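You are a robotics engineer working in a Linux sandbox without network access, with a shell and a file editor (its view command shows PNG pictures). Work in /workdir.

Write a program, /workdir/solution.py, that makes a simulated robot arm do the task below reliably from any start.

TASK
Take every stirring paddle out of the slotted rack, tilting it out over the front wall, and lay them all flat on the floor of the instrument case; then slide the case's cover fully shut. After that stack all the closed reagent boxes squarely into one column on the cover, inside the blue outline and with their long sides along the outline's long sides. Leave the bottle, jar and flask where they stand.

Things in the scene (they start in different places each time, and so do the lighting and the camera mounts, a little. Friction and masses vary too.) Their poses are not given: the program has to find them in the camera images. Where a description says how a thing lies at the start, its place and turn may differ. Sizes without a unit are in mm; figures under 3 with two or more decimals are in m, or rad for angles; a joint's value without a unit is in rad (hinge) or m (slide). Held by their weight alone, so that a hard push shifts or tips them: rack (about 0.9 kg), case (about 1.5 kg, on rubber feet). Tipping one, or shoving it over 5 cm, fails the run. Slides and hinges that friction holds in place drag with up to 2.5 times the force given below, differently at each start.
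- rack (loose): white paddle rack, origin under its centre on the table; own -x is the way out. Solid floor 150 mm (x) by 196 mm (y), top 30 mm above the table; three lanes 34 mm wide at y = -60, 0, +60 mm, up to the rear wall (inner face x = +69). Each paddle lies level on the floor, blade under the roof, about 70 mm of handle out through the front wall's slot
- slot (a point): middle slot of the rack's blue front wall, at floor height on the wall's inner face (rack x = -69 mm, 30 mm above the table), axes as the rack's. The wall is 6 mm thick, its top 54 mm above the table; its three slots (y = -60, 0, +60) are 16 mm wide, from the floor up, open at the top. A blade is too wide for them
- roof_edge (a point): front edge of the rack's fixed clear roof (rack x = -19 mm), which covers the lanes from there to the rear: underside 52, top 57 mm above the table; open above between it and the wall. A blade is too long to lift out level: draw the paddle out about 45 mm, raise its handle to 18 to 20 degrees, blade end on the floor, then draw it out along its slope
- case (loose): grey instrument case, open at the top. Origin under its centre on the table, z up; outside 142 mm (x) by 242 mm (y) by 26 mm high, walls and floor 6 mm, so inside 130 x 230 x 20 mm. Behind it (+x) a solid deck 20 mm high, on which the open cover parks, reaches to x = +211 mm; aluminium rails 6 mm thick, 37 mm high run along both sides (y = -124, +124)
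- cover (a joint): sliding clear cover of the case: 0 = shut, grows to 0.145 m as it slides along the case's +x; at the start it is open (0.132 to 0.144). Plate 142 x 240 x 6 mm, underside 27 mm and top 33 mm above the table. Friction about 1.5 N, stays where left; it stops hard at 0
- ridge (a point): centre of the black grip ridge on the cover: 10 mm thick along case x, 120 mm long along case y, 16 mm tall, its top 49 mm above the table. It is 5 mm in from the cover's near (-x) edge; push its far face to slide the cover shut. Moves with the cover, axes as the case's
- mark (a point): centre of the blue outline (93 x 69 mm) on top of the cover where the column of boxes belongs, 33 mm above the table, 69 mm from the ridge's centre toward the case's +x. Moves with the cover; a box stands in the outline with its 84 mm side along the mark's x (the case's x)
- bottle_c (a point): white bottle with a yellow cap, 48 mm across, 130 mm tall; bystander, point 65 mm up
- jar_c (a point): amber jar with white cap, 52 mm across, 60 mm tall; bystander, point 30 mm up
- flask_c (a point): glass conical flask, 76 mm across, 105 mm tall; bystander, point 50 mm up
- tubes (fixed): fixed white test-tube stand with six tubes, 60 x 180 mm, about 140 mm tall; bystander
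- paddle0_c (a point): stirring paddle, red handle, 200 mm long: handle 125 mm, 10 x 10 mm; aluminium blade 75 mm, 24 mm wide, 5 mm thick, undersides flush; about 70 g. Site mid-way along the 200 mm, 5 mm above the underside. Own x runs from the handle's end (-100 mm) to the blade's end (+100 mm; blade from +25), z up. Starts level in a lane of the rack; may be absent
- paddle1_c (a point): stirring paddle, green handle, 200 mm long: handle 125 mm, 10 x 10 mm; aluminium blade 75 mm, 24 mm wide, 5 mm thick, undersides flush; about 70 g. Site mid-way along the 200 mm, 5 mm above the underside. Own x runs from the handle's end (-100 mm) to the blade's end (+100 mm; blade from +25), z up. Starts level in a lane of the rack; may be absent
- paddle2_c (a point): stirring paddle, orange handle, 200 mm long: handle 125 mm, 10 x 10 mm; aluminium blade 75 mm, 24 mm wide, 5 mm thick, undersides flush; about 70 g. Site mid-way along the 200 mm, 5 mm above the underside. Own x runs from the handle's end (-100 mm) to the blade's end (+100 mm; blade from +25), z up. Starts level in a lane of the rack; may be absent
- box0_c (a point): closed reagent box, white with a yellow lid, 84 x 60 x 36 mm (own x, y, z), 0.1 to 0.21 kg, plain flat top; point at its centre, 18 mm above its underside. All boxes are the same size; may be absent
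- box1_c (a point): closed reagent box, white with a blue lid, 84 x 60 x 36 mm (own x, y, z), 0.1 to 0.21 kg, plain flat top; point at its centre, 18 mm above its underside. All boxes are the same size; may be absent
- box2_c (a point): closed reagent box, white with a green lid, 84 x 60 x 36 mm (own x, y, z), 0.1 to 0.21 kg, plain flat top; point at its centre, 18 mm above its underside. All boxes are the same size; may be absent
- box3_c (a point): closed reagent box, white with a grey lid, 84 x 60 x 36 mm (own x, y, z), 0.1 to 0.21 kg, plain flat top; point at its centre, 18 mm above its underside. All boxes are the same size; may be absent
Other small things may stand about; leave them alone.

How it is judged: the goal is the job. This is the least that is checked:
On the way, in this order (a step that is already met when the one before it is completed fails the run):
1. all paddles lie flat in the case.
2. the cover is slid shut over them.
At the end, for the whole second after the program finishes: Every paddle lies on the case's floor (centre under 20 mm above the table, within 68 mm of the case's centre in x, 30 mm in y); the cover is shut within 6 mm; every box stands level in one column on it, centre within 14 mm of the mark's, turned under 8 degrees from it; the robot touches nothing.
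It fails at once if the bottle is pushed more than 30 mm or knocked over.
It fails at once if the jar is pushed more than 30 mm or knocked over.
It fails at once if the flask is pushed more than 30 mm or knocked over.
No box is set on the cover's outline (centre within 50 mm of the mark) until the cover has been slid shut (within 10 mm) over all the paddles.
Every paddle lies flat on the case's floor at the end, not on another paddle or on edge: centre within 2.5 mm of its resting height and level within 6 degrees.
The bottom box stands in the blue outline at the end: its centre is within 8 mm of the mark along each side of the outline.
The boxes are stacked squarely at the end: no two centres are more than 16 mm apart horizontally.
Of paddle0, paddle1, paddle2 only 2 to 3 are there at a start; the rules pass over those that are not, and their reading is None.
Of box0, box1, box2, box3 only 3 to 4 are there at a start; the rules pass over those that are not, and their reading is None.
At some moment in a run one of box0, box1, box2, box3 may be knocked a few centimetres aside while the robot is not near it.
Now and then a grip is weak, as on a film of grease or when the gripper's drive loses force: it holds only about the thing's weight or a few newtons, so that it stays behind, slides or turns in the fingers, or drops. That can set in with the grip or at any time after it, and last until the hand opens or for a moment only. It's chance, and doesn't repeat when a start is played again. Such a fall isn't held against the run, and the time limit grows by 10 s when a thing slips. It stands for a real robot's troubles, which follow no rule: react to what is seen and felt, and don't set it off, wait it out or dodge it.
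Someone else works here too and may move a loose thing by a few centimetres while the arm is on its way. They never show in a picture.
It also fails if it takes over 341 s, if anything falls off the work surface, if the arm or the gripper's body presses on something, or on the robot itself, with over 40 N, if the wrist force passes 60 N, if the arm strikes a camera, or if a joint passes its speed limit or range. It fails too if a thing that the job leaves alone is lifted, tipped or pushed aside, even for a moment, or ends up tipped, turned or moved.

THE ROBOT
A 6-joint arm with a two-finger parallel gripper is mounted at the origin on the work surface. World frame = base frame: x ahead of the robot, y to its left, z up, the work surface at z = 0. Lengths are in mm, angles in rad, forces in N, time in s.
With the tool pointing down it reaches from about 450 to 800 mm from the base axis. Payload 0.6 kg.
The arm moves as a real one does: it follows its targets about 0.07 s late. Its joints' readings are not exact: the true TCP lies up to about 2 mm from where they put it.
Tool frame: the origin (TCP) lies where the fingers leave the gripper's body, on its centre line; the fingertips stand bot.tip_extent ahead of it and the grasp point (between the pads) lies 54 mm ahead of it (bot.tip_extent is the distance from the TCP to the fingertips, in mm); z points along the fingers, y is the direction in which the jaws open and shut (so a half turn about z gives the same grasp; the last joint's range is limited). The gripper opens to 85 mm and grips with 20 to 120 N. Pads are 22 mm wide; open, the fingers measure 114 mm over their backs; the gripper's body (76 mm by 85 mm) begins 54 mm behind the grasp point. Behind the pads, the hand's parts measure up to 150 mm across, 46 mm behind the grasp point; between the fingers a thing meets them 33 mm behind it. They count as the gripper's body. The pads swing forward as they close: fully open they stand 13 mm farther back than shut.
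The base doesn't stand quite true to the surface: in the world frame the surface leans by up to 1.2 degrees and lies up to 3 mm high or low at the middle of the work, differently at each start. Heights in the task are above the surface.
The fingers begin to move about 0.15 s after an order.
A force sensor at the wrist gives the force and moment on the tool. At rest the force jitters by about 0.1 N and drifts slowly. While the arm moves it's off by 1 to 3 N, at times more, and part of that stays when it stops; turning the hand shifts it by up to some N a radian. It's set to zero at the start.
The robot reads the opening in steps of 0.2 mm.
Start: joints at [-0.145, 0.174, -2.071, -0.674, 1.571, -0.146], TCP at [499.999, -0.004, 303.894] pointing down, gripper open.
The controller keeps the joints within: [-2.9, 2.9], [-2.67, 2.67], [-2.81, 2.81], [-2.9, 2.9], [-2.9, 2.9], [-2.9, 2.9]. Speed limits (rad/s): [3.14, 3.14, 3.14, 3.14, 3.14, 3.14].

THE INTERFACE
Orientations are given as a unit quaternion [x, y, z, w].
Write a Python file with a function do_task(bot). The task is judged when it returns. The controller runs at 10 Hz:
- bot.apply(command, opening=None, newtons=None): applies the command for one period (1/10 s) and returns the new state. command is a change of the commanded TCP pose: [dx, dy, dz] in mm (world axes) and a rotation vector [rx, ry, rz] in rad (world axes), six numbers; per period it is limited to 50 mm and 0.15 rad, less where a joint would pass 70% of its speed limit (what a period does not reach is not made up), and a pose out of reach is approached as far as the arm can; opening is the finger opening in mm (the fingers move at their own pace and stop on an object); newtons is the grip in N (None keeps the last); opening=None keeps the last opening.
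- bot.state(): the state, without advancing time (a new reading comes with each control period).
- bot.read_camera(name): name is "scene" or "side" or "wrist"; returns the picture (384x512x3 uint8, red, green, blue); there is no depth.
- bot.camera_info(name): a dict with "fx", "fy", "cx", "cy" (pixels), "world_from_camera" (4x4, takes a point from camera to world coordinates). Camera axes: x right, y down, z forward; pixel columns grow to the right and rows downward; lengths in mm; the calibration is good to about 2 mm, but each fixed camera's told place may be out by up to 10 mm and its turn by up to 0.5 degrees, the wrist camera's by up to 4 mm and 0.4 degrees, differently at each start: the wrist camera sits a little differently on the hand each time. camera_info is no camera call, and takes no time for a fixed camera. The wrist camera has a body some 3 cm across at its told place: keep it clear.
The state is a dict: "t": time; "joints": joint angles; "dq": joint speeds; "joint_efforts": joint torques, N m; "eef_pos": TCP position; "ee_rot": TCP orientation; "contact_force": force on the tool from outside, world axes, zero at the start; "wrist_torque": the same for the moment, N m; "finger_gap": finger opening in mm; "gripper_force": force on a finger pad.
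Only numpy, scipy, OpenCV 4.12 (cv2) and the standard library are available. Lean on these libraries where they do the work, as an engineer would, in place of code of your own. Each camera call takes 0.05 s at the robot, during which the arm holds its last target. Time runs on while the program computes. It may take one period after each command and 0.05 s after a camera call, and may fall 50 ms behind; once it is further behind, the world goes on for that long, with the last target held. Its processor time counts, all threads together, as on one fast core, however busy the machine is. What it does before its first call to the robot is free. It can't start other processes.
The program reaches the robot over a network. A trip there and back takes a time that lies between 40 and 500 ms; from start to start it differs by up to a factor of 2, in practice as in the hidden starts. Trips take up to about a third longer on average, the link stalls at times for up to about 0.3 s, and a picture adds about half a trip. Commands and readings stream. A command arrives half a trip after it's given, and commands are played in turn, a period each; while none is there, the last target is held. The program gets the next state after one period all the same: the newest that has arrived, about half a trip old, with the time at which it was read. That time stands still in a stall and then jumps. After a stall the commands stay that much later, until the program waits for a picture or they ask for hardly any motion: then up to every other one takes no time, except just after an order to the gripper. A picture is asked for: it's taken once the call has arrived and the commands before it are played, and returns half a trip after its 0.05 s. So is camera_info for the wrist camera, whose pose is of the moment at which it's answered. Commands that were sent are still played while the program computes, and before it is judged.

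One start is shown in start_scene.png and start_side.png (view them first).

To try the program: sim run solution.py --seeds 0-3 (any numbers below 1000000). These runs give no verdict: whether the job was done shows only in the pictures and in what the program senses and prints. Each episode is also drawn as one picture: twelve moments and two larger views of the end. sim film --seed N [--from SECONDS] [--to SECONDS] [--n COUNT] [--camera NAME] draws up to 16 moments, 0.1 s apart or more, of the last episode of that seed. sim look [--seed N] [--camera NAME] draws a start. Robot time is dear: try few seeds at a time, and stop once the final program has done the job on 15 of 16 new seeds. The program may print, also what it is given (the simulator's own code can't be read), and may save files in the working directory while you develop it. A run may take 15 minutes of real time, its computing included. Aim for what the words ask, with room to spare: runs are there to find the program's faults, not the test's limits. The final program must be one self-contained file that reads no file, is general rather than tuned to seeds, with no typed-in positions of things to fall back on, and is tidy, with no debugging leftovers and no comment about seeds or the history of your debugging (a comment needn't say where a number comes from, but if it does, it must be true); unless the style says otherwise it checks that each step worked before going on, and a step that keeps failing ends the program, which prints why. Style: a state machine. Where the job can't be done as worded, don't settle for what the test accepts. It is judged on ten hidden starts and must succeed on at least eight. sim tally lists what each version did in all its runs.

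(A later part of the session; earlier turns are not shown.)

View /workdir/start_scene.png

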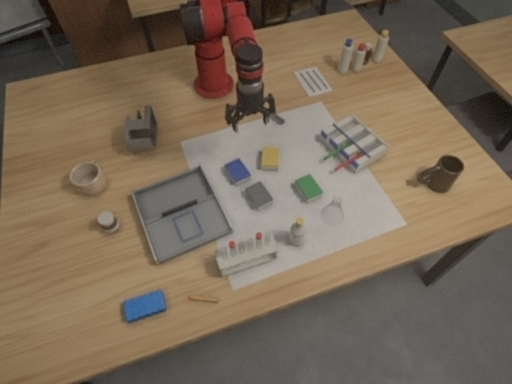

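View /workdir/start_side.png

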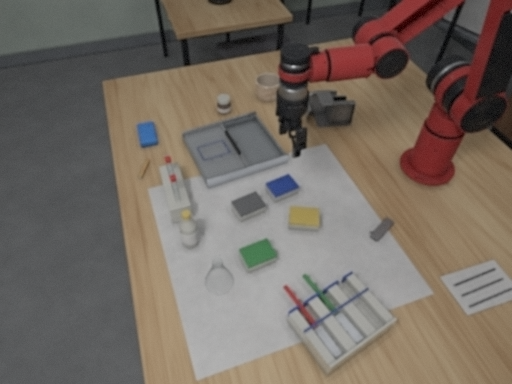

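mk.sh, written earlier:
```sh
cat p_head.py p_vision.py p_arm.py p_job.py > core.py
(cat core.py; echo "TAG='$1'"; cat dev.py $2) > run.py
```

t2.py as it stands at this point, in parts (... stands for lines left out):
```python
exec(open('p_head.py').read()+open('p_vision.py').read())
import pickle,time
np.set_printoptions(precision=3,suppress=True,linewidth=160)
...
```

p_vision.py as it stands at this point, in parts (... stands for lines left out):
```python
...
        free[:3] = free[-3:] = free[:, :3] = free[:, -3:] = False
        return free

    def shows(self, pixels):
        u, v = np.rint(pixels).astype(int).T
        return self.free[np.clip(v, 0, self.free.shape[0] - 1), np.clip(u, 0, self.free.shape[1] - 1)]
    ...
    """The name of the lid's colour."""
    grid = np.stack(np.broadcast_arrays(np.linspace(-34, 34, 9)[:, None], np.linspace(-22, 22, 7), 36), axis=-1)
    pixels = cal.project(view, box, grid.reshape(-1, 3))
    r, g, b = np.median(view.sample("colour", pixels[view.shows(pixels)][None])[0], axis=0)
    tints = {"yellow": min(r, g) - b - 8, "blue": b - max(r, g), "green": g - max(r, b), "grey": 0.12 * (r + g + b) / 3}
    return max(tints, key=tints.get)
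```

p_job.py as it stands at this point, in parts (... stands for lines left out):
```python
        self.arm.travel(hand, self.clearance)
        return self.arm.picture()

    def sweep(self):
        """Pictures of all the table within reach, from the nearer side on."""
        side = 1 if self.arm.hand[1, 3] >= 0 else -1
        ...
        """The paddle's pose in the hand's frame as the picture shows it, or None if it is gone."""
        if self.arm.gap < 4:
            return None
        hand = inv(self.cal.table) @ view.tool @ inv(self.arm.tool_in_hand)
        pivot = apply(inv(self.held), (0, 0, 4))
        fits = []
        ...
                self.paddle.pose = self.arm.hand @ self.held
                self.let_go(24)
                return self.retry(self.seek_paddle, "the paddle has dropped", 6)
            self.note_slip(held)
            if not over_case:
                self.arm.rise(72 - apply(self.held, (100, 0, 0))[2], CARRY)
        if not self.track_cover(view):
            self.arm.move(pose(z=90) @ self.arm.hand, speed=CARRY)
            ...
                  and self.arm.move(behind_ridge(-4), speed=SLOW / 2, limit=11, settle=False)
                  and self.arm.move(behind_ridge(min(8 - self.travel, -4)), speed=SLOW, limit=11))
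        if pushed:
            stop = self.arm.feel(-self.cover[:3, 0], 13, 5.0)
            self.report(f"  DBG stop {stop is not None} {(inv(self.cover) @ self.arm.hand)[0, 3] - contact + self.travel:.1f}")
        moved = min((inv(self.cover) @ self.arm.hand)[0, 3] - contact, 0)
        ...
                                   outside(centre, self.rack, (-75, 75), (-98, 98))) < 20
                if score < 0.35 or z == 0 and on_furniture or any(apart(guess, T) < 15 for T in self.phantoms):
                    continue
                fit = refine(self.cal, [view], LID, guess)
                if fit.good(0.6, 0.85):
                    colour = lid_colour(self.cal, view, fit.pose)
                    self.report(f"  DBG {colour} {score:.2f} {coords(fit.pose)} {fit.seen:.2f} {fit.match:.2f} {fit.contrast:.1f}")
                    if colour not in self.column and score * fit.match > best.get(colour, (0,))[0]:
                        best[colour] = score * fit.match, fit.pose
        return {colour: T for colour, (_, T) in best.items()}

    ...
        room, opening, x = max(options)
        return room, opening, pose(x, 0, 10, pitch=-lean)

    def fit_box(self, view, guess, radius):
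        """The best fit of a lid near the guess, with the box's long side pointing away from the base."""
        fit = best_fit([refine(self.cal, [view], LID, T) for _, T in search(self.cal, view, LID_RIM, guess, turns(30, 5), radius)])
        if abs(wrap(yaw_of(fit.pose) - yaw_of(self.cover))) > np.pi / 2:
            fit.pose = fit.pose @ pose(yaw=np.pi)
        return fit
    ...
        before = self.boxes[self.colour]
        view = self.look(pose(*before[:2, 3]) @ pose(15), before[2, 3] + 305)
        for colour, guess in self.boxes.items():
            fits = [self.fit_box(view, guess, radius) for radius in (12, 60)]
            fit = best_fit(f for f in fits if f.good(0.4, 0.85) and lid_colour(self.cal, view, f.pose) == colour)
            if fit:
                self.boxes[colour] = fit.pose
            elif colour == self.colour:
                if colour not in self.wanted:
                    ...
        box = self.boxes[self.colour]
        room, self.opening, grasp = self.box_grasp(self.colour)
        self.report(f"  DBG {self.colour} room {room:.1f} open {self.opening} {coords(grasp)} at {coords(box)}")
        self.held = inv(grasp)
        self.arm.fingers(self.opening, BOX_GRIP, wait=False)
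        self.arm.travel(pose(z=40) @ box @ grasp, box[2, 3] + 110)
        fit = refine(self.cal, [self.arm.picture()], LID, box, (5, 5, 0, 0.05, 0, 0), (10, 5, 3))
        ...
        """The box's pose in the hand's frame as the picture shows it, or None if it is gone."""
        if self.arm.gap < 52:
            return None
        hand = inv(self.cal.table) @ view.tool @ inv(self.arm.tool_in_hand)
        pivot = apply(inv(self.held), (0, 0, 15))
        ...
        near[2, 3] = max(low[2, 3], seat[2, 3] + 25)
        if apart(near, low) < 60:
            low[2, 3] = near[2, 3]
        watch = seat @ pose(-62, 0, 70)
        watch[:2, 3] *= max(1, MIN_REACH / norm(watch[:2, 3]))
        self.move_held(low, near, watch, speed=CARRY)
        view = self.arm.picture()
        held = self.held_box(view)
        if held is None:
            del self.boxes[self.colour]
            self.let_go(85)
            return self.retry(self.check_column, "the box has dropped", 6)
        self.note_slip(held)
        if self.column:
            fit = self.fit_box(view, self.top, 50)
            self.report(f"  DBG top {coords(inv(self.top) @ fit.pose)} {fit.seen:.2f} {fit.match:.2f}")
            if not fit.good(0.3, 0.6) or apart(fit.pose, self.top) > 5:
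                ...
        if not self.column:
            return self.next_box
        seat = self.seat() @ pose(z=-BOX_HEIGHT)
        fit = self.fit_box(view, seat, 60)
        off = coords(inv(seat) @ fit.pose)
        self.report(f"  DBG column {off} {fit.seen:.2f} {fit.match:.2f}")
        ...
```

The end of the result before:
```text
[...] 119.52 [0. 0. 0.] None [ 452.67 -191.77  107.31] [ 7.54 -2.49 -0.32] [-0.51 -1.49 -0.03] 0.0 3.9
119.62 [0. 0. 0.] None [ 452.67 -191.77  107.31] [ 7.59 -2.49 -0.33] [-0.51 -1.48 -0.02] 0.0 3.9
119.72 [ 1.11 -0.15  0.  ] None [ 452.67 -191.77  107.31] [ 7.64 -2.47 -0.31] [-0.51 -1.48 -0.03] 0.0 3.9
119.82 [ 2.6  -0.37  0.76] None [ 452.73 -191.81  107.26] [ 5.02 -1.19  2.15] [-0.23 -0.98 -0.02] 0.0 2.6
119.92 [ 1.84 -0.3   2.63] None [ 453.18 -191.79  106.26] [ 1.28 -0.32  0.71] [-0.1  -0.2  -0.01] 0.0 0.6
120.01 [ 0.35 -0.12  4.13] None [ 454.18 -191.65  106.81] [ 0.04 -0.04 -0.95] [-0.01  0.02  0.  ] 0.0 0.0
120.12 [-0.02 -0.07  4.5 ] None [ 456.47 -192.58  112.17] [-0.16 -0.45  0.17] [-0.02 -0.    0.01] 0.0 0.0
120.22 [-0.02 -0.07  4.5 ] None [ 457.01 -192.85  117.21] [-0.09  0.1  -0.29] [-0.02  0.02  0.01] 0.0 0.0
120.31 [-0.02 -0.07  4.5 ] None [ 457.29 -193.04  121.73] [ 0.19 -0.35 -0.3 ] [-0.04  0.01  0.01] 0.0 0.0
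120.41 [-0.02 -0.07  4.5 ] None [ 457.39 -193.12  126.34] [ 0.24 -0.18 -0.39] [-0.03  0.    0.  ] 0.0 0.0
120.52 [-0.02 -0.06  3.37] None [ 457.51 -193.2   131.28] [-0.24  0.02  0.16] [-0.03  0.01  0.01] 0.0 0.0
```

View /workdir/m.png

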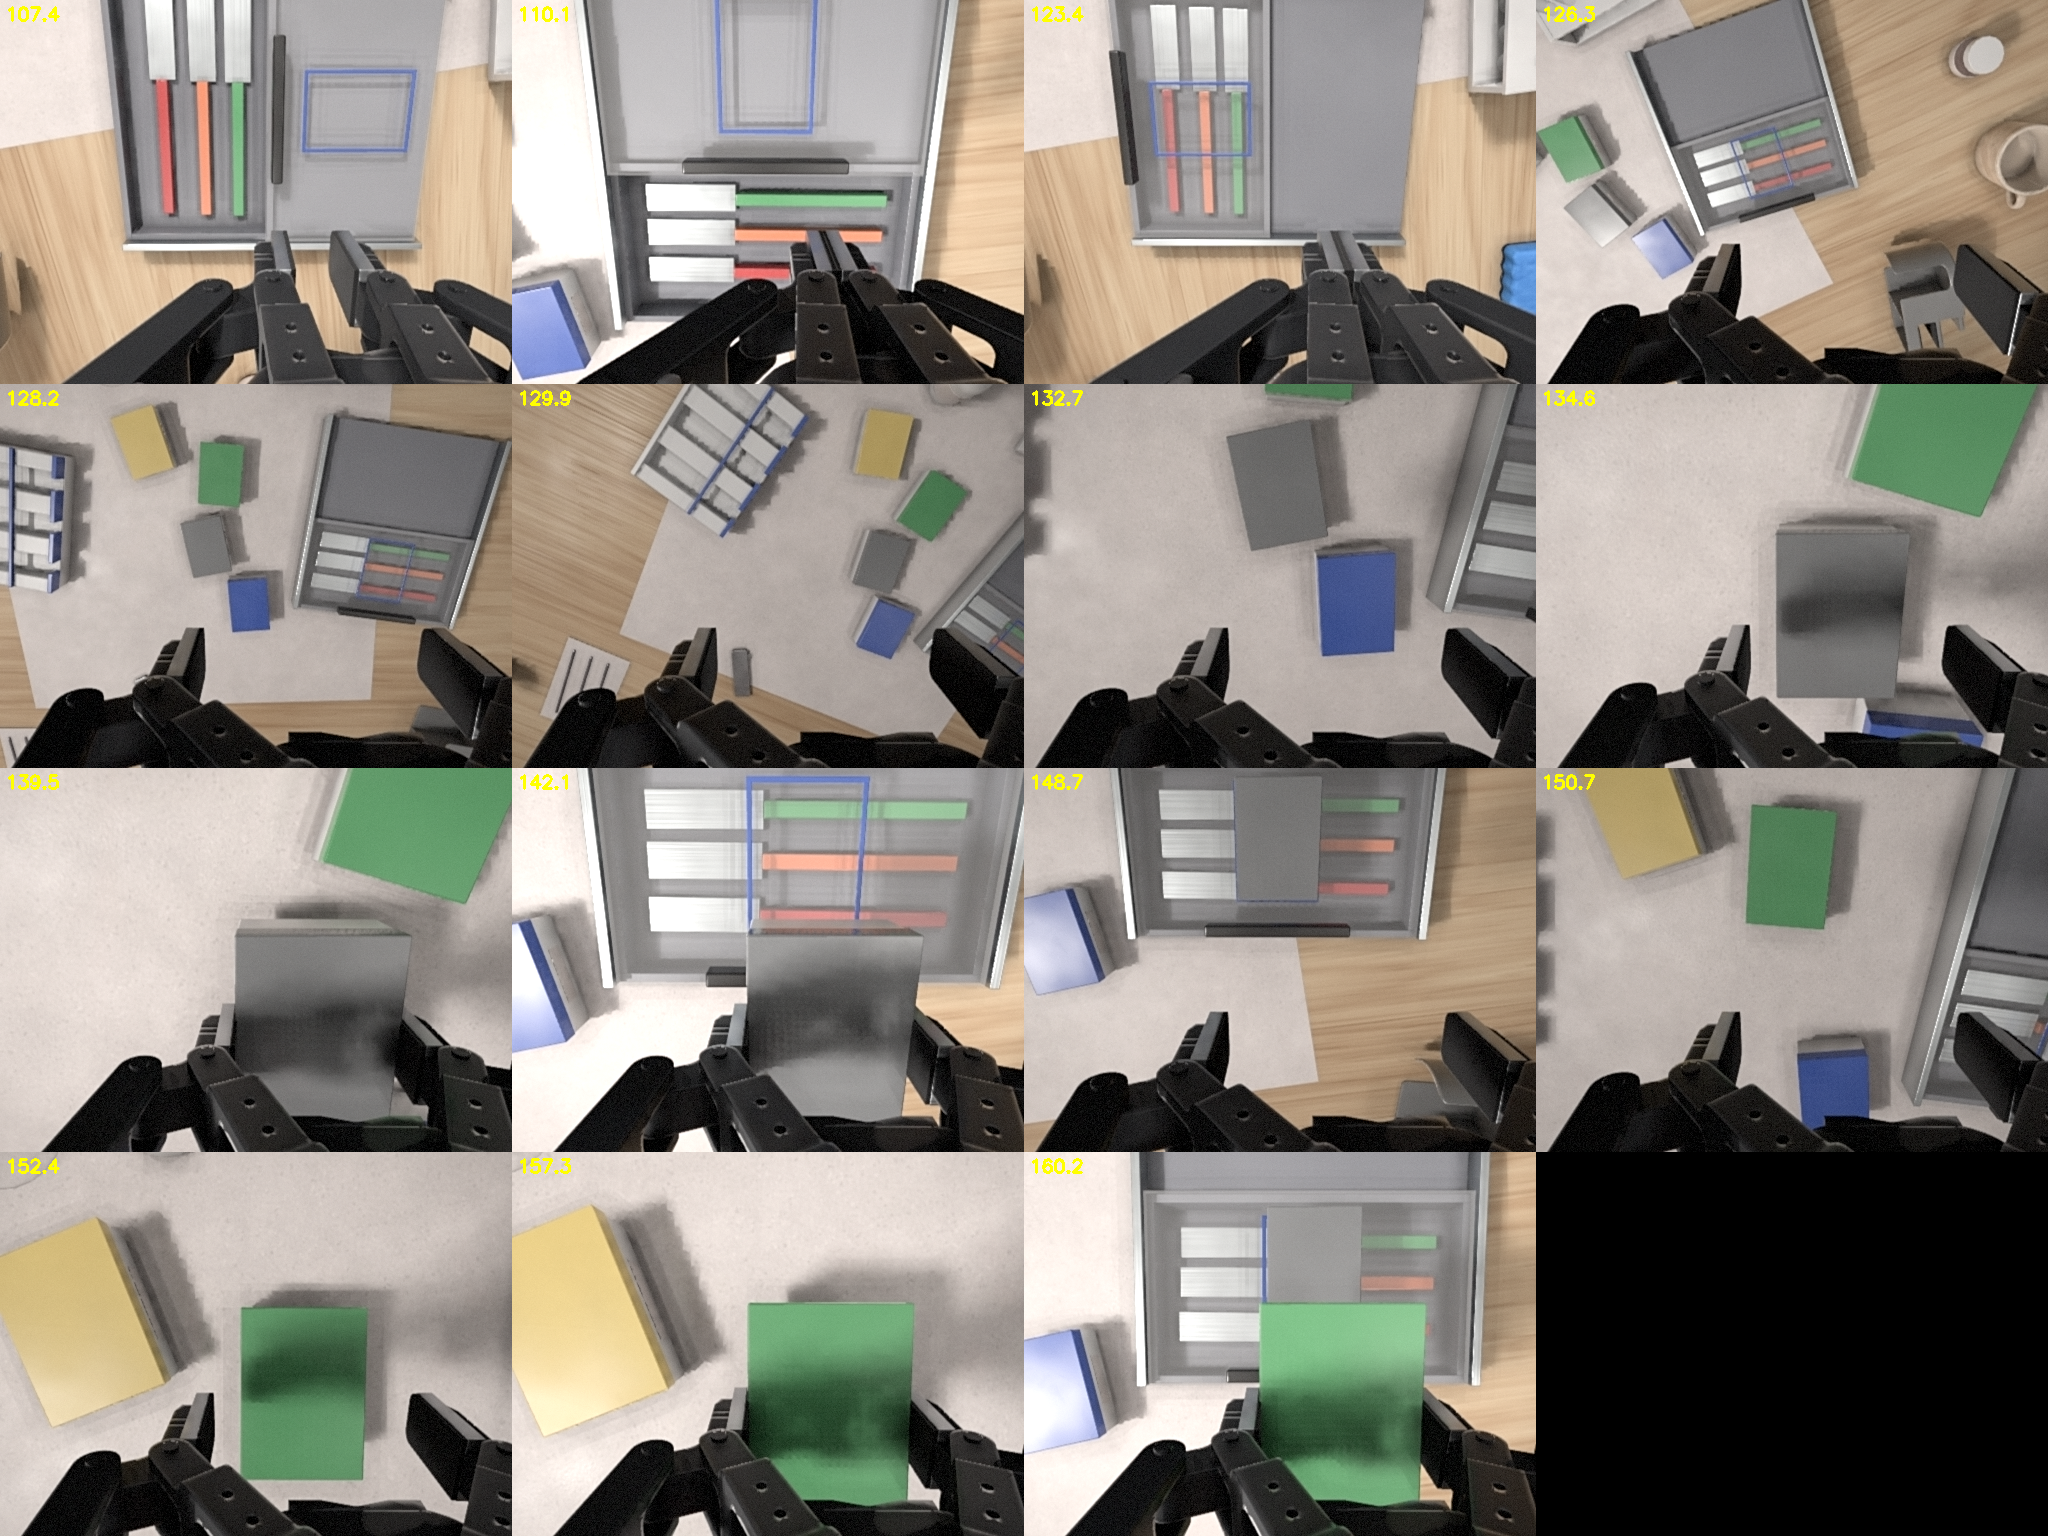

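```bash
cd /workdir; python3 - <<'E'
s=open('p_vision.py').read()
s=s.replace('''    def shows(self''','''    def hide(self, pixels):
        """Leaves the pixels' convex hull out of what the picture shows."""
        hull = cv2.convexHull(np.rint(pixels).astype(np.int32))
        covered = cv2.fillConvexPoly(np.zeros(self.free.shape, np.uint8), hull, 1)
        self.free &= cv2.dilate(covered, np.ones((11, 11), np.uint8)) == 0

    def shows(self''')
s=s.replace('''LID_RIM =''','''BOX_CORNERS = np.array(list(itertools.product((-42, 42), (-30, 30), (0, 36))))
LID_RIM =''')
open('p_vision.py','w').write(s)
s=open('p_job.py').read()
s=s.replace("self.arm.feel(-self.cover[:3, 0], 13, 5.0)","self.arm.feel(-self.cover[:3, 0], 15, 2.0)")
s=s.replace('''        watch = seat @ pose(-62, 0, 70)
        watch[:2, 3] *= max(1, MIN_REACH / norm(watch[:2, 3]))
        self.move_held(low, near, watch, speed=CARRY)
''','''        watch = seat @ pose(-52, 0, 72)
        watch[:2, 3] *= max(1, MIN_REACH / norm(watch[:2, 3]))
        self.arm.move(low @ inv(self.held), near @ inv(self.held), watch, speed=CARRY)
''')
s=s.replace('''        self.note_slip(held)
        if self.column:''','''        self.note_slip(held)
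        view.hide(self.cal.project(view, self.seen_hand(view) @ held, BOX_CORNERS))
        if self.column:''')
s=s.replace("hand = inv(self.cal.table) @ view.tool @ inv(self.arm.tool_in_hand)","hand = self.seen_hand(view)")
s=s.replace('''    def sweep(self):''','''    def seen_hand(self, view):
        """The hand's pose when a picture was taken."""
        return inv(self.cal.table) @ view.tool @ inv(self.arm.tool_in_hand)

    def sweep(self):''')
s=s.replace('''        fit = best_fit([refine(self.cal, [view], LID, T) for _, T in search(self.cal, view, LID_RIM, guess, turns(30, 5), radius)])
''','''        fit = refine(self.cal, [view], LID, guess)
        if not fit.good(0.3, 0.9):
            found = search(self.cal, view, LID_RIM, guess, turns(45, 5), radius, count=3)
            fits = [refine(self.cal, [view], LID, T) for _, T in found]
            fit = best_fit([fit] + [f for f in fits if f.seen > 0.3 and lid_colour(self.cal, view, f.pose) == colour])
''').replace("def fit_box(self, view, guess, radius):","def fit_box(self, view, colour, guess, radius=70):")
s=s.replace('''            fits = [self.fit_box(view, guess, radius) for radius in (12, 60)]
            fit = best_fit(f for f in fits if f.good(0.4, 0.85) and lid_colour(self.cal, view, f.pose) == colour)
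            if fit:
''','''            fit = self.fit_box(view, colour, guess)
            if fit.good(0.4, 0.85) and lid_colour(self.cal, view, fit.pose) == colour:
''')
s=s.replace("self.fit_box(view, self.top, 50)","self.fit_box(view, self.column[-1], self.top)").replace("self.fit_box(view, seat, 60)","self.fit_box(view, self.column[-1], seat)")
s=s.replace('''        self.held = inv(grasp)
        self.arm.fingers(self.opening, BOX_GRIP''','''        self.held = inv(grasp)
        self.arm.fingers(self.opening, BOX_GRIP''')
open('p_job.py','w').write(s)
s=open('p_vision.py').read()
s=s.replace('''    r, g, b = np.median(view.sample("colour", pixels[view.shows(pixels)][None])[0], axis=0)
''','''    pixels = pixels[view.shows(pixels)]
    if not len(pixels):
        return None
    r, g, b = np.median(view.sample("colour", pixels[None])[0], axis=0)
''')
open('p_vision.py','w').write(s)
E
sh mk.sh b; sim run run.py --seeds 0-3 > b1.txt; cat b1.txt | grep -v -E "s  (next_|grasp_|sight_|lift_|carry_|lay_|draw_|check_p|set_)"
```

```text
seed 0: ran (316.58 s, 6.0 s of it while the program computed)
  peaks (forces smoothed over 0.04 s; joint_speed as a share of its limit): {'wrist_N': 23.98, 'joint_speed': 0.48}; upsets: ['box0 knocked at 52.8 s']
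  printed:
    tag b_9789
       0.0 s  survey
       5.8 s  calibrate
      31.8 s    felt minus seen: 2.0 mm at the case, -0.0 mm at the rack; cover open 138 mm
      41.3 s    DBG held [ 0.23 -0.88  0.04 -0.    0.   -0.  ] f=81 gap=7.1
      47.2 s    DBG held [ 0.36 -1.03 -0.02 -0.    0.03  0.  ] f=81 gap=7.1
      50.7 s    DBG held [ 0.39 -0.78  0.09 -0.    0.01  0.  ] f=81 gap=7.1
      54.2 s    DBG laid at 2.1
      57.1 s    DBG [-44.11  -0.88   6.     1.58   0.     0.  ] 1.00 0.97
      57.1 s    a paddle does not lie right in the case
      57.1 s  seek_paddle
      62.9 s    DBG seek [ 431.83 -354.68    9.24   -1.49   -0.01    0.  ] 1.00 0.99 [np.float64(2.643434243897597), np.float64(20.0)]
      73.3 s    the paddle has dropped
      73.3 s  seek_paddle
      79.3 s    DBG seek [ 432.59 -364.37    9.14   -1.49    0.      0.  ] 1.00 0.99 [np.float64(2.7963614786664643), np.float64(19.375)]
      88.7 s    DBG held [ 1.75 -0.44 -0.01 -0.   -0.    0.  ] f=78 gap=6.7
      90.1 s    DBG held [ 1.82 -0.54  0.02 -0.    0.03 -0.  ] f=78 gap=6.7
      93.6 s    DBG laid at 4.6
      96.7 s    DBG [-34.57  -0.51   6.     1.58   0.     0.  ] 1.00 0.99
     107.3 s    DBG held [-0.12 -0.84  0.14  0.   -0.01 -0.  ] f=80 gap=7.1
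     112.9 s    DBG held [-0.17 -1.02  0.04 -0.    0.02 -0.  ] f=80 gap=7.1
     116.5 s    DBG held [-0.12 -0.8   0.15  0.   -0.02  0.  ] f=80 gap=7.1
     120.0 s    DBG laid at 1.6
     122.7 s    DBG [-34.5    0.46   6.     1.57   0.     0.  ] 1.00 0.99
     122.7 s    DBG [33.47 -1.84  6.    1.58  0.    0.  ] 1.00 1.00
     122.7 s  shut_cover
     134.4 s    DBG stop True -1.2
     135.4 s  check_cover
     138.3 s    cover open -1.5 mm
     138.3 s  find_boxes
     145.2 s    DBG blue 0.49 [460.03  56.24   0.     0.02   0.     0.  ] 1.00 0.97 15.3
     145.2 s    DBG green 0.47 [662.68  54.81   0.    -0.25   0.     0.  ] 0.75 0.85 15.1
     145.2 s    DBG green 0.69 [664.95  60.47   0.    -0.26   0.     0.  ] 1.00 0.99 15.0
     145.2 s    DBG blue 0.68 [462.44  54.51   0.     0.03   0.     0.  ] 1.00 1.00 17.7
     145.2 s    DBG grey 0.62 [693.61 165.34   0.     0.01   0.     0.  ] 1.00 0.89 16.1
     145.2 s    DBG yellow 0.52 [387.63 188.48   0.     0.03   0.     0.  ] 0.88 1.00 13.9
     145.2 s    DBG yellow 0.56 [388.93 188.02   0.     0.06   0.     0.  ] 1.00 0.90 13.6
     145.2 s    DBG blue 0.48 [462.73  57.2    0.     0.03   0.     0.  ] 1.00 0.86 15.0
     145.2 s    DBG grey 0.46 [694.16 166.79   0.     0.02   0.     0.  ] 1.00 0.93 14.0
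     148.1 s    DBG blue room 9.0 open 78 [ 0.  0. 10.  0.  0.  0.] at [461.92  54.67   0.     0.03   0.     0.  ]
     149.9 s    DBG hover [-0.15 -0.13  0.    0.    0.    0.  ] 1.00 1.00
     154.9 s    DBG held box [-0.2  -0.76 -0.96  0.   -0.   -0.  ] 0.36 1.00 f=31
     158.0 s    DBG held box [-0.11 -0.61 -1.01  0.   -0.01 -0.  ] 0.39 0.96 f=31
     158.0 s    DBG outline [ 1.42 -0.51  0.   -0.    0.    0.  ] 0.65 1.00
     161.6 s    DBG set True 0.3
     162.7 s  check_column
     164.5 s    DBG column [0.64 0.6  0.   0.   0.   0.  ] 1.00 0.94
     166.9 s    DBG green room 9.0 open 78 [ 0.   0.  10.   0.  -0.2  0. ] at [665.77  60.34   0.    -0.25   0.     0.  ]
     168.6 s    DBG hover [-0.21 -0.44  0.   -0.    0.    0.  ] 0.97 1.00
     173.8 s    DBG held box [-0.27 -0.51 -1.09 -0.    0.01 -0.  ] 0.42 1.00 f=81
     177.2 s    DBG held box [-0.06 -0.48 -0.72  0.    0.   -0.  ] 0.43 0.97 f=81
     177.2 s    DBG top [ 0.24 -0.16  0.   -0.01  0.    0.  ] 0.65 0.83
     180.6 s    DBG set True 1.3
     181.7 s  check_column
     183.4 s    DBG column [-0.17  0.22  0.   -0.    0.    0.  ] 1.00 0.99
     186.3 s    DBG grey room 9.0 open 78 [ 0.   0.  10.   0.  -0.2  0. ] at [694.77 165.26   0.     0.02   0.     0.  ]
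     188.5 s    DBG hover [ 0.04 -0.16  0.    0.    0.    0.  ] 0.97 0.87
     193.5 s    DBG held box [-2.1  -0.6  -5.84  0.    0.04 -0.  ] 0.39 0.96 f=81
     193.5 s    the box slips in the fingers
     193.5 s  put_back
     197.4 s  check_column
     200.9 s    DBG column [ 0.12  0.23  0.   -0.    0.    0.  ] 1.00 1.00
     203.8 s    DBG grey room 9.0 open 78 [ 0.   0.  10.   0.  -0.2  0. ] at [693.38 165.17   0.     0.02   0.     0.  ]
     205.8 s    DBG hover [ 0.13 -0.34  0.   -0.    0.    0.  ] 0.97 0.87
     210.9 s    DBG held box [-0.29 -0.5  -1.65 -0.    0.    0.  ] 0.39 1.00 f=81
     215.0 s    DBG held box [-0.7  -0.88 -2.04  0.01  0.   -0.  ] 0.42 0.83 f=81
     215.0 s    DBG top [11.4 -0.2  0.   0.   0.   0. ] 0.74 0.85
     215.0 s    the column has been moved
     215.0 s  put_back
     222.7 s  check_column
     226.3 s    DBG column [0.23 0.17 0.   0.   0.   0.  ] 1.00 1.00
     229.3 s    DBG grey room 9.0 open 78 [ 0.   0.  10.   0.  -0.2  0. ] at [693.69 164.81   0.     0.02   0.     0.  ]
     231.0 s    DBG hover [ 0.21 -0.14  0.   -0.    0.    0.  ] 0.97 0.81
     236.1 s    DBG held box [-0.27 -0.56 -1.71 -0.   -0.    0.  ] 0.39 0.96 f=81
     240.2 s    DBG held box [-0.99 -0.92 -1.79  0.01  0.01 -0.  ] 0.42 0.83 f=81
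     240.2 s    DBG top [11.41 -0.23  0.    0.01  0.    0.  ] 0.74 0.89
     240.2 s    the column has been moved
     240.2 s  put_back
     247.9 s  check_column
     251.3 s    DBG column [ 0.13  0.19  0.   -0.    0.    0.  ] 1.00 1.00
     254.2 s    DBG grey room 9.0 open 78 [ 0.   0.  10.   0.  -0.2  0. ] at [693.88 164.84   0.     0.02   0.     0.  ]
     255.9 s    DBG hover [ 0.21 -0.28  0.   -0.    0.    0.  ] 0.97 0.79
     260.9 s    DBG held box [-0.3  -0.57 -1.74 -0.    0.   -0.  ] 0.40 0.93 f=81
     264.8 s    DBG held box [-1.   -0.97 -1.89  0.01  0.01 -0.  ] 0.42 0.93 f=81
     264.8 s    DBG top [11.24 -0.06  0.    0.    0.    0.  ] 0.74 0.85
     264.8 s    the column has been moved
     264.8 s  put_back
     272.4 s  check_column
     275.9 s    DBG column [-0.45  0.26  0.   -0.    0.    0.  ] 1.00 1.00
     278.9 s    DBG grey room 9.0 open 78 [ 0.   0.  10.   0.  -0.2  0. ] at [693.99 164.73   0.     0.02   0.     0.  ]
     281.1 s    DBG hover [ 0.21 -0.33  0.   -0.    0.    0.  ] 0.97 0.86
     286.2 s    DBG held box [-0.11 -0.52 -1.66 -0.    0.   -0.  ] 0.39 0.96 f=81
     290.1 s    DBG held box [-0.48 -0.85 -1.97  0.01  0.   -0.  ] 0.42 0.83 f=81
     290.1 s    DBG top [11.78 -0.05  0.    0.01  0.    0.  ] 0.74 0.85
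     290.1 s    the column has been moved
     290.1 s  put_back
     297.8 s  check_column
     301.3 s    DBG column [ 0.01  0.19  0.   -0.    0.    0.  ] 1.00 1.00
     304.3 s    DBG grey room 9.0 open 78 [ 0.   0.  10.   0.  -0.2  0. ] at [694.33 164.77   0.     0.02   0.     0.  ]
     306.1 s    DBG hover [ 0.44 -0.27  0.   -0.    0.    0.  ] 0.97 0.93
     311.1 s    DBG held box [-0.24 -0.7  -1.74  0.    0.    0.  ] 0.40 1.00 f=81
     315.0 s    DBG held box [-0.53 -1.01 -2.2   0.01 -0.   -0.  ] 0.42 1.00 f=81
     315.0 s    DBG top [11.43 -0.03  0.    0.    0.    0.  ] 0.74 0.85
     315.0 s    the column has been moved
     315.0 s  giving up: the column has been moved
seed 1: ran (201.74 s, 3.37 s of it while the program computed)
  peaks (forces smoothed over 0.04 s; joint_speed as a share of its limit): {'wrist_N': 22.05, 'joint_speed': 0.47}; upsets: ['box2 knocked at 44.2 s']
  printed:
    tag b_30854
       0.0 s  survey
       5.7 s  calibrate
      31.3 s    felt minus seen: 2.1 mm at the case, 0.5 mm at the rack; cover open 136 mm
      40.7 s    DBG held [ 1.02 -0.74  0.11 -0.   -0.02 -0.  ] f=81 gap=7.1
      46.3 s    DBG held [ 0.9  -0.69  0.09 -0.   -0.01  0.  ] f=81 gap=7.1
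      49.4 s    DBG held [ 0.86 -0.82  0.12  0.    0.01 -0.  ] f=81 gap=7.1
      52.9 s    DBG laid at 1.9
      55.8 s    DBG [-35.41  -2.7    6.     1.59   0.     0.  ] 1.00 1.00
      68.0 s    DBG held [-0.4  -0.72  0.11  0.   -0.05  0.  ] f=80 gap=7.1
      73.7 s    DBG held [-0.47 -1.03  0.15  0.    0.   -0.  ] f=80 gap=7.1
      76.6 s    DBG held [-0.51 -0.83  0.13  0.   -0.03 -0.  ] f=80 gap=7.1
      80.2 s    DBG laid at 1.6
      83.1 s    DBG [-35.43  -2.65   6.     1.59   0.     0.  ] 1.00 1.00
      83.1 s    DBG [33.92 -1.54  6.    1.56  0.    0.  ] 1.00 1.00
      83.1 s  shut_cover
      94.8 s    DBG stop True -1.6
      95.8 s  check_cover
      98.6 s    cover open -1.5 mm
      98.6 s  find_boxes
     105.2 s    DBG blue 0.64 [585.4   85.32   0.    -0.46   0.     0.  ] 1.00 0.96 18.1
     105.2 s    DBG grey 0.63 [441.46 159.04   0.    -0.25   0.     0.  ] 1.00 0.92 18.3
     105.2 s    DBG green 0.55 [662.62  18.49   0.     0.02   0.     0.  ] 1.00 0.92 16.1
     105.2 s    DBG yellow 0.53 [437.09  11.06   0.     0.22   0.     0.  ] 0.78 1.00 14.5
     105.2 s    DBG blue 0.70 [584.28  85.62   0.    -0.48   0.     0.  ] 1.00 0.99 17.9
     105.2 s    DBG yellow 0.64 [436.88  10.1    0.     0.22   0.     0.  ] 1.00 1.00 14.2
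     105.2 s    DBG grey 0.58 [441.14 158.81   0.    -0.24   0.     0.  ] 1.00 0.97 17.4
     105.2 s    DBG green 0.55 [662.94  18.04   0.     0.02   0.     0.  ] 1.00 0.99 13.6
     105.2 s    DBG grey 0.41 [ 403.64 -221.21    0.      0.02    0.      0.  ] 0.81 0.88 12.6
     105.2 s    DBG blue 0.60 [585.3   86.91   0.    -0.47   0.     0.  ] 1.00 1.00 15.8
     105.2 s    DBG grey 0.58 [441.83 158.99   0.    -0.23   0.     0.  ] 1.00 1.00 15.7
     105.2 s    DBG yellow 0.52 [437.37  10.21   0.     0.22   0.     0.  ] 1.00 1.00 12.6
     108.0 s    DBG blue room 9.0 open 78 [ 0.    0.   10.    0.   -0.01  0.  ] at [585.19  84.95   0.    -0.47   0.     0.  ]
     109.8 s    DBG hover [-0.24 -0.19  0.    0.    0.    0.  ] 1.00 0.97
     114.8 s    DBG held box [-0.34 -0.82 -1.13  0.    0.01  0.  ] 0.40 0.97 f=80
     117.8 s    DBG held box [ 1.67 -0.79 -0.82  0.    0.02  0.  ] 0.42 0.93 f=80
     117.8 s    DBG outline [ 1.4  -0.19  0.    0.    0.    0.  ] 0.62 1.00
     121.3 s    DBG set True 0.9
     122.4 s  check_column
     124.1 s    DBG column [ 0.96  0.2   0.   -0.    0.    0.  ] 1.00 1.00
     126.6 s    DBG grey room 9.0 open 78 [ 0.  0. 10.  0.  0.  0.] at [442.67 157.37   0.    -0.24   0.     0.  ]
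     128.4 s    DBG hover [-0.25 -0.22  0.    0.    0.    0.  ] 1.00 0.97
     133.3 s    DBG held box [ 2.68 -0.83 -1.39 -0.   -0.    0.  ] 0.42 0.93 f=81
     136.7 s    DBG held box [ 1.98 -0.78 -0.9  -0.    0.01 -0.  ] 0.40 0.93 f=81
     136.7 s    DBG top [-0.16 -0.63  0.    0.01  0.    0.  ] 0.62 1.00
     140.3 s    DBG set True 0.7
     141.4 s  check_column
     143.3 s    DBG column [-0.85 -0.31  0.    0.01  0.    0.  ] 1.00 0.96
     145.4 s    DBG green room 9.0 open 78 [ 0.   0.  10.   0.  -0.2  0. ] at [663.51  17.22   0.     0.02   0.     0.  ]
     147.0 s    DBG hover [ 0.21 -0.37  0.    0.    0.    0.  ] 1.00 0.92
     152.0 s    DBG held box [-0.68 -0.91 -1.84  0.    0.02  0.  ] 0.43 1.00 f=81
     154.9 s    DBG held box [ 0.3  -0.94 -2.4   0.   -0.   -0.  ] 0.43 0.97 f=81
     154.9 s    DBG top [12.81 -0.38  0.   -0.    0.    0.  ] 0.74 0.77
     154.9 s    the column has been moved
     154.9 s  put_back
     161.7 s  check_column
     164.4 s    DBG column [-0.63 -0.32  0.    0.    0.    0.  ] 1.00 0.85
     166.6 s    DBG green room 9.0 open 78 [ 0.   0.  10.   0.  -0.2  0. ] at [663.81  17.03   0.     0.02   0.     0.  ]
     168.2 s    DBG hover [ 0.26 -0.38  0.    0.    0.    0.  ] 1.00 0.89
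     173.1 s    DBG held box [-0.68 -0.93 -1.86  0.    0.02 -0.  ] 0.43 1.00 f=81
     176.1 s    DBG held box [ 0.3  -0.96 -2.41  0.   -0.   -0.  ] 0.43 0.97 f=81
     176.1 s    DBG top [ 0.11 -0.39  0.   -0.01  0.    0.  ] 0.64 0.76
     179.7 s    DBG set True 1.0
     180.8 s  check_column
     182.6 s    DBG column [-0.03  0.29  0.   -0.01  0.    0.  ] 1.00 1.00
     184.6 s    DBG yellow room 9.0 open 78 [ 0.  0. 10.  0.  0.  0.] at [437.38   9.42   0.     0.23   0.     0.  ]
     186.4 s    DBG hover [ 0.5  -0.35  0.   -0.    0.    0.  ] 1.00 0.94
     191.4 s    DBG held box [ 0.69 -0.89 -1.43  0.   -0.01  0.  ] 0.39 0.96 f=37
     194.1 s    DBG held box [ 0.22 -1.09 -1.56  0.01 -0.01  0.  ] 0.39 1.00 f=37
     194.1 s    DBG top [-0.35 -0.76  0.    0.01  0.    0.  ] 0.62 1.00
     197.6 s    DBG set True 0.5
     198.6 s  check_column
     200.3 s    DBG column [-0.9   0.55  0.    0.    0.    0.  ] 1.00 1.00
     200.3 s  finish
     200.3 s  done: 2 paddles in the shut case, 4 boxes on it
seed 2: ran (235.72 s, 6.96 s of it while the program computed)
  peaks (forces smoothed over 0.04 s; joint_speed as a share of its limit): {'wrist_N': 21.28, 'joint_speed': 0.46}; upsets: ['case was moved 19 mm at 14.7 s', 'box3 knocked at 58.8 s']
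  printed:
    tag b_23731
       0.0 s  survey
       5.9 s  calibrate
      32.5 s    felt minus seen: 3.9 mm at the case, 1.2 mm at the rack; cover open 134 mm
      41.9 s    DBG held [ 0.98  0.03 -0.04 -0.   -0.05 -0.  ] f=23 gap=9.2
      47.5 s    DBG held [ 1.05 -0.01 -0.1  -0.    0.04 -0.  ] f=82 gap=6.9
      50.3 s    DBG held [ 1.07  0.09 -0.1  -0.    0.03  0.  ] f=82 gap=6.9
      55.6 s    DBG laid at 3.1
      58.6 s    DBG [-34.96   0.68   6.     1.57   0.     0.  ] 1.00 0.96
      68.4 s    DBG held [ 0.88  0.04  0.    0.   -0.06  0.  ] f=80 gap=7.1
      73.9 s    DBG held [ 1.01 -0.12 -0.01 -0.   -0.02  0.  ] f=80 gap=7.1
      77.1 s    DBG held [ 0.9  -0.05  0.01 -0.   -0.03  0.  ] f=80 gap=7.1
      80.4 s    DBG laid at 1.5
      83.1 s    DBG [-34.91   1.5    6.     1.56   0.     0.  ] 1.00 0.96
      83.1 s    DBG [33.37 -0.24  6.    1.56  0.    0.  ] 1.00 1.00
      83.1 s  shut_cover
      94.5 s    DBG stop True -0.6
      95.5 s  check_cover
      98.4 s    cover open -1.5 mm
      98.4 s  find_boxes
     104.9 s    DBG grey 0.60 [460.34 142.2    0.     0.1    0.     0.  ] 1.00 0.97 18.8
     104.9 s    DBG yellow 0.58 [658.71  20.18   0.    -0.11   0.     0.  ] 1.00 0.97 14.3
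     104.9 s    DBG blue 0.74 [625.59 159.72   0.    -0.12   0.     0.  ] 1.00 1.00 20.0
     104.9 s    DBG yellow 0.72 [658.    20.88   0.    -0.11   0.     0.  ] 1.00 1.00 13.9
     104.9 s    DBG grey 0.68 [460.67 142.75   0.     0.1    0.     0.  ] 1.00 1.00 19.6
     104.9 s    DBG green 0.63 [496.66  14.21   0.     0.26   0.     0.  ] 1.00 0.92 15.3
     104.9 s    DBG blue 0.69 [624.49 161.99   0.    -0.12   0.     0.  ] 1.00 1.00 17.1
     104.9 s    DBG grey 0.63 [458.92 143.43   0.     0.11   0.     0.  ] 1.00 1.00 18.0
     107.7 s    DBG grey room 9.0 open 78 [ 0.  0. 10.  0.  0.  0.] at [458.78 142.89   0.     0.11   0.     0.  ]
     109.4 s    DBG hover [0.85 0.37 0.   0.01 0.   0.  ] 1.00 0.78
     114.5 s    DBG held box [ 1.84  0.4  -1.53  0.    0.01 -0.  ] 0.43 0.97 f=81
     117.4 s    DBG held box [ 1.88  0.53 -1.53 -0.    0.01 -0.  ] 0.43 0.90 f=81
     117.4 s    DBG outline [ 1.13 -0.4   0.   -0.    0.    0.  ] 0.62 1.00
     120.9 s    DBG set True 0.6
     121.9 s  check_column
     123.5 s    DBG column [ 0.53  0.91  0.   -0.    0.    0.  ] 1.00 0.90
     125.6 s    DBG yellow room 9.0 open 78 [ 0.   0.  10.   0.  -0.2  0. ] at [657.9   21.53   0.    -0.11   0.     0.  ]
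     127.2 s    DBG hover [ 0.32  0.66  0.   -0.    0.    0.  ] 0.97 1.00
     132.3 s    DBG held box [-0.11  0.48 -2.25 -0.   -0.   -0.  ] 0.43 0.97 f=81
     135.1 s    DBG held box [ 0.58  0.39 -2.91 -0.   -0.01  0.  ] 0.43 1.00 f=81
     135.1 s    DBG top [ 1.25 -0.05  0.   -0.    0.    0.  ] 0.65 0.98
     138.5 s    DBG set True 1.3
     139.6 s  check_column
     141.4 s    DBG column [ 0.45  0.46  0.   -0.01  0.    0.  ] 1.00 1.00
     143.8 s    DBG blue room 9.0 open 78 [ 0.   0.  10.   0.  -0.2  0. ] at [625.34 161.89   0.    -0.12   0.     0.  ]
     145.5 s    DBG hover [-0.18  0.65  0.    0.    0.    0.  ] 0.97 0.99
     150.7 s    DBG held box [-0.1   0.42 -2.25  0.   -0.    0.  ] 0.43 1.00 f=81
     153.9 s    DBG held box [-0.35  0.38 -1.68  0.    0.01 -0.  ] 0.43 1.00 f=81
     153.9 s    DBG top [-0.2   0.01  0.   -0.    0.    0.  ] 0.65 1.00
     157.3 s    DBG set True 1.2
     158.3 s  check_column
     160.0 s    DBG column [0.03 0.45 0.   0.01 0.   0.  ] 1.00 1.00
     161.9 s    DBG green room 9.0 open 78 [ 0.  0. 10.  0.  0.  0.] at [495.87  13.69   0.     0.26   0.     0.  ]
     163.4 s    DBG hover [1.71 0.26 0.   0.   0.   0.  ] 1.00 0.72
     168.4 s    DBG held box [ 0.83  0.21 -0.55  0.    0.04  0.  ] 0.42 0.93 f=81
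     171.0 s    DBG held box [ 3.65  0.24 -2.28  0.   -0.03 -0.  ] 0.43 0.90 f=81
     171.0 s    DBG top [-0.06  0.31  0.   -0.01  0.    0.  ] 0.60 0.91
     174.4 s    DBG set True 0.9
     175.4 s  check_column
     177.1 s    DBG column [0.28 0.55 0.   0.   0.   0.  ] 1.00 0.79
     177.1 s    the top box is not on the column
     177.1 s  check_column
     178.4 s    DBG column [-2.78 -3.87  0.    0.    0.    0.  ] 1.00 0.38
     178.4 s    the top box is not on the column
     178.4 s  check_column
     179.8 s    DBG column [-0.94  1.33  0.   -0.02  0.    0.  ] 1.00 0.14
     179.8 s    the top box is not on the column
     179.8 s  check_column
     181.2 s    DBG column [ 0.89 -0.92  0.   -0.02  0.    0.  ] 1.00 0.14
     181.2 s    the top box is not on the column
     181.2 s  check_column
     182.8 s    DBG no cover
     182.8 s  find_boxes
     188.6 s    DBG grey 0.37 [ 471.66 -368.9     0.     -0.1     0.      0.  ] 0.68 0.92 9.6
     192.3 s    the grey box is not where it was
     192.3 s  find_boxes
     198.3 s    DBG grey 0.37 [ 322.65 -222.97    0.      0.01    0.      0.  ] 0.75 0.87 8.5
     198.3 s    DBG grey 0.38 [181.45 382.87   0.     0.01   0.     0.  ] 0.83 0.92 16.5
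     201.7 s    the grey box is not where it was
     201.7 s  find_boxes
     208.2 s    DBG grey 0.38 [181.53 382.96   0.     0.02   0.     0.  ] 0.83 0.95 16.4
     212.5 s    the grey box is not where it was
     212.5 s  find_boxes
     219.2 s    DBG grey 0.41 [181.81 383.01   0.     0.02   0.     0.  ] 0.92 0.86 15.1
     223.5 s    the grey box is not where it was
     223.5 s  find_boxes
     229.9 s    DBG grey 0.40 [181.71 382.98   0.     0.02   0.     0.  ] 0.92 0.88 15.2
     234.2 s    the grey box is not where it was
     234.2 s  giving up: the grey box is not where it was
seed 3: ran (135.37 s, 2.85 s of it while the program computed)
  peaks (forces smoothed over 0.04 s; joint_speed as a share of its limit): {'wrist_N': 28.85, 'joint_speed': 0.47}; upsets: ['case was moved 25 mm at 9.4 s', 'box3 knocked at 49.5 s']
  printed:
    tag b_6975
       0.0 s  survey
       6.0 s  calibrate
      33.3 s    felt minus seen: 0.1 mm at the case, -1.2 mm at the rack; cover open 2 mm
      42.9 s    DBG held [ 0.4  -0.52  0.   -0.   -0.04  0.  ] f=81 gap=7.1
      48.5 s    DBG held [ 0.41 -0.64 -0.03 -0.   -0.03  0.  ] f=81 gap=7.1
      51.2 s    DBG held [ 0.39 -0.61  0.11  0.    0.01 -0.  ] f=81 gap=7.1
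      54.0 s    DBG laid at 28.7
      56.8 s    DBG [-44.05 -11.91   6.     1.57   0.     0.  ] 1.00 0.92
      56.8 s    a paddle does not lie right in the case
      56.8 s  seek_paddle
      62.8 s    DBG seek [ 545.02 -205.97   35.      1.47   -0.     -0.  ] 1.00 0.99 [np.float64(18.75), np.float64(2.720112308859825)]
      72.2 s    DBG held [ 0.31 -0.52  0.05 -0.    0.01 -0.  ] f=79 gap=6.9
      73.4 s    DBG held [ 0.1  -0.51  0.02 -0.    0.01 -0.  ] f=79 gap=6.9
      78.5 s    DBG laid at 27.9
      81.3 s    DBG [-39.1  -12.64   6.     1.57   0.     0.  ] 1.00 0.92
      92.3 s    DBG held [ 0.8  -0.39  0.07  0.   -0.05 -0.  ] f=80 gap=7.1
      98.3 s    DBG held [ 1.02 -0.5   0.1   0.   -0.03 -0.  ] f=80 gap=7.1
     101.3 s    DBG held [ 1.14 -0.52  0.09  0.   -0.   -0.  ] f=80 gap=7.1
     104.1 s    DBG laid at 29.1
     106.7 s    DBG [-38.71 -12.53   6.     1.57   0.     0.  ] 1.00 0.92
     106.7 s    DBG [35.28 -7.36  6.    1.57  0.    0.  ] 1.00 0.88
     106.7 s  shut_cover
     113.2 s  check_cover
     116.1 s    cover open 13.0 mm
     116.1 s    the cover is not shut
     116.1 s  shut_cover
     121.6 s  check_cover
     124.5 s    cover open 12.5 mm
     124.5 s    the cover is not shut
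     124.5 s  shut_cover
     131.0 s  check_cover
     133.9 s    cover open 12.5 mm
     133.9 s    the cover is not shut
     133.9 s  giving up: the cover is not shut
seed 0 drawn, picture: /workdir/pics/film_10_0.png
seed 1 drawn, picture: /workdir/pics/film_10_1.png
seed 2 drawn, picture: /workdir/pics/film_10_2.png
seed 3 drawn, picture: /workdir/pics/film_10_3.png
4 run
```

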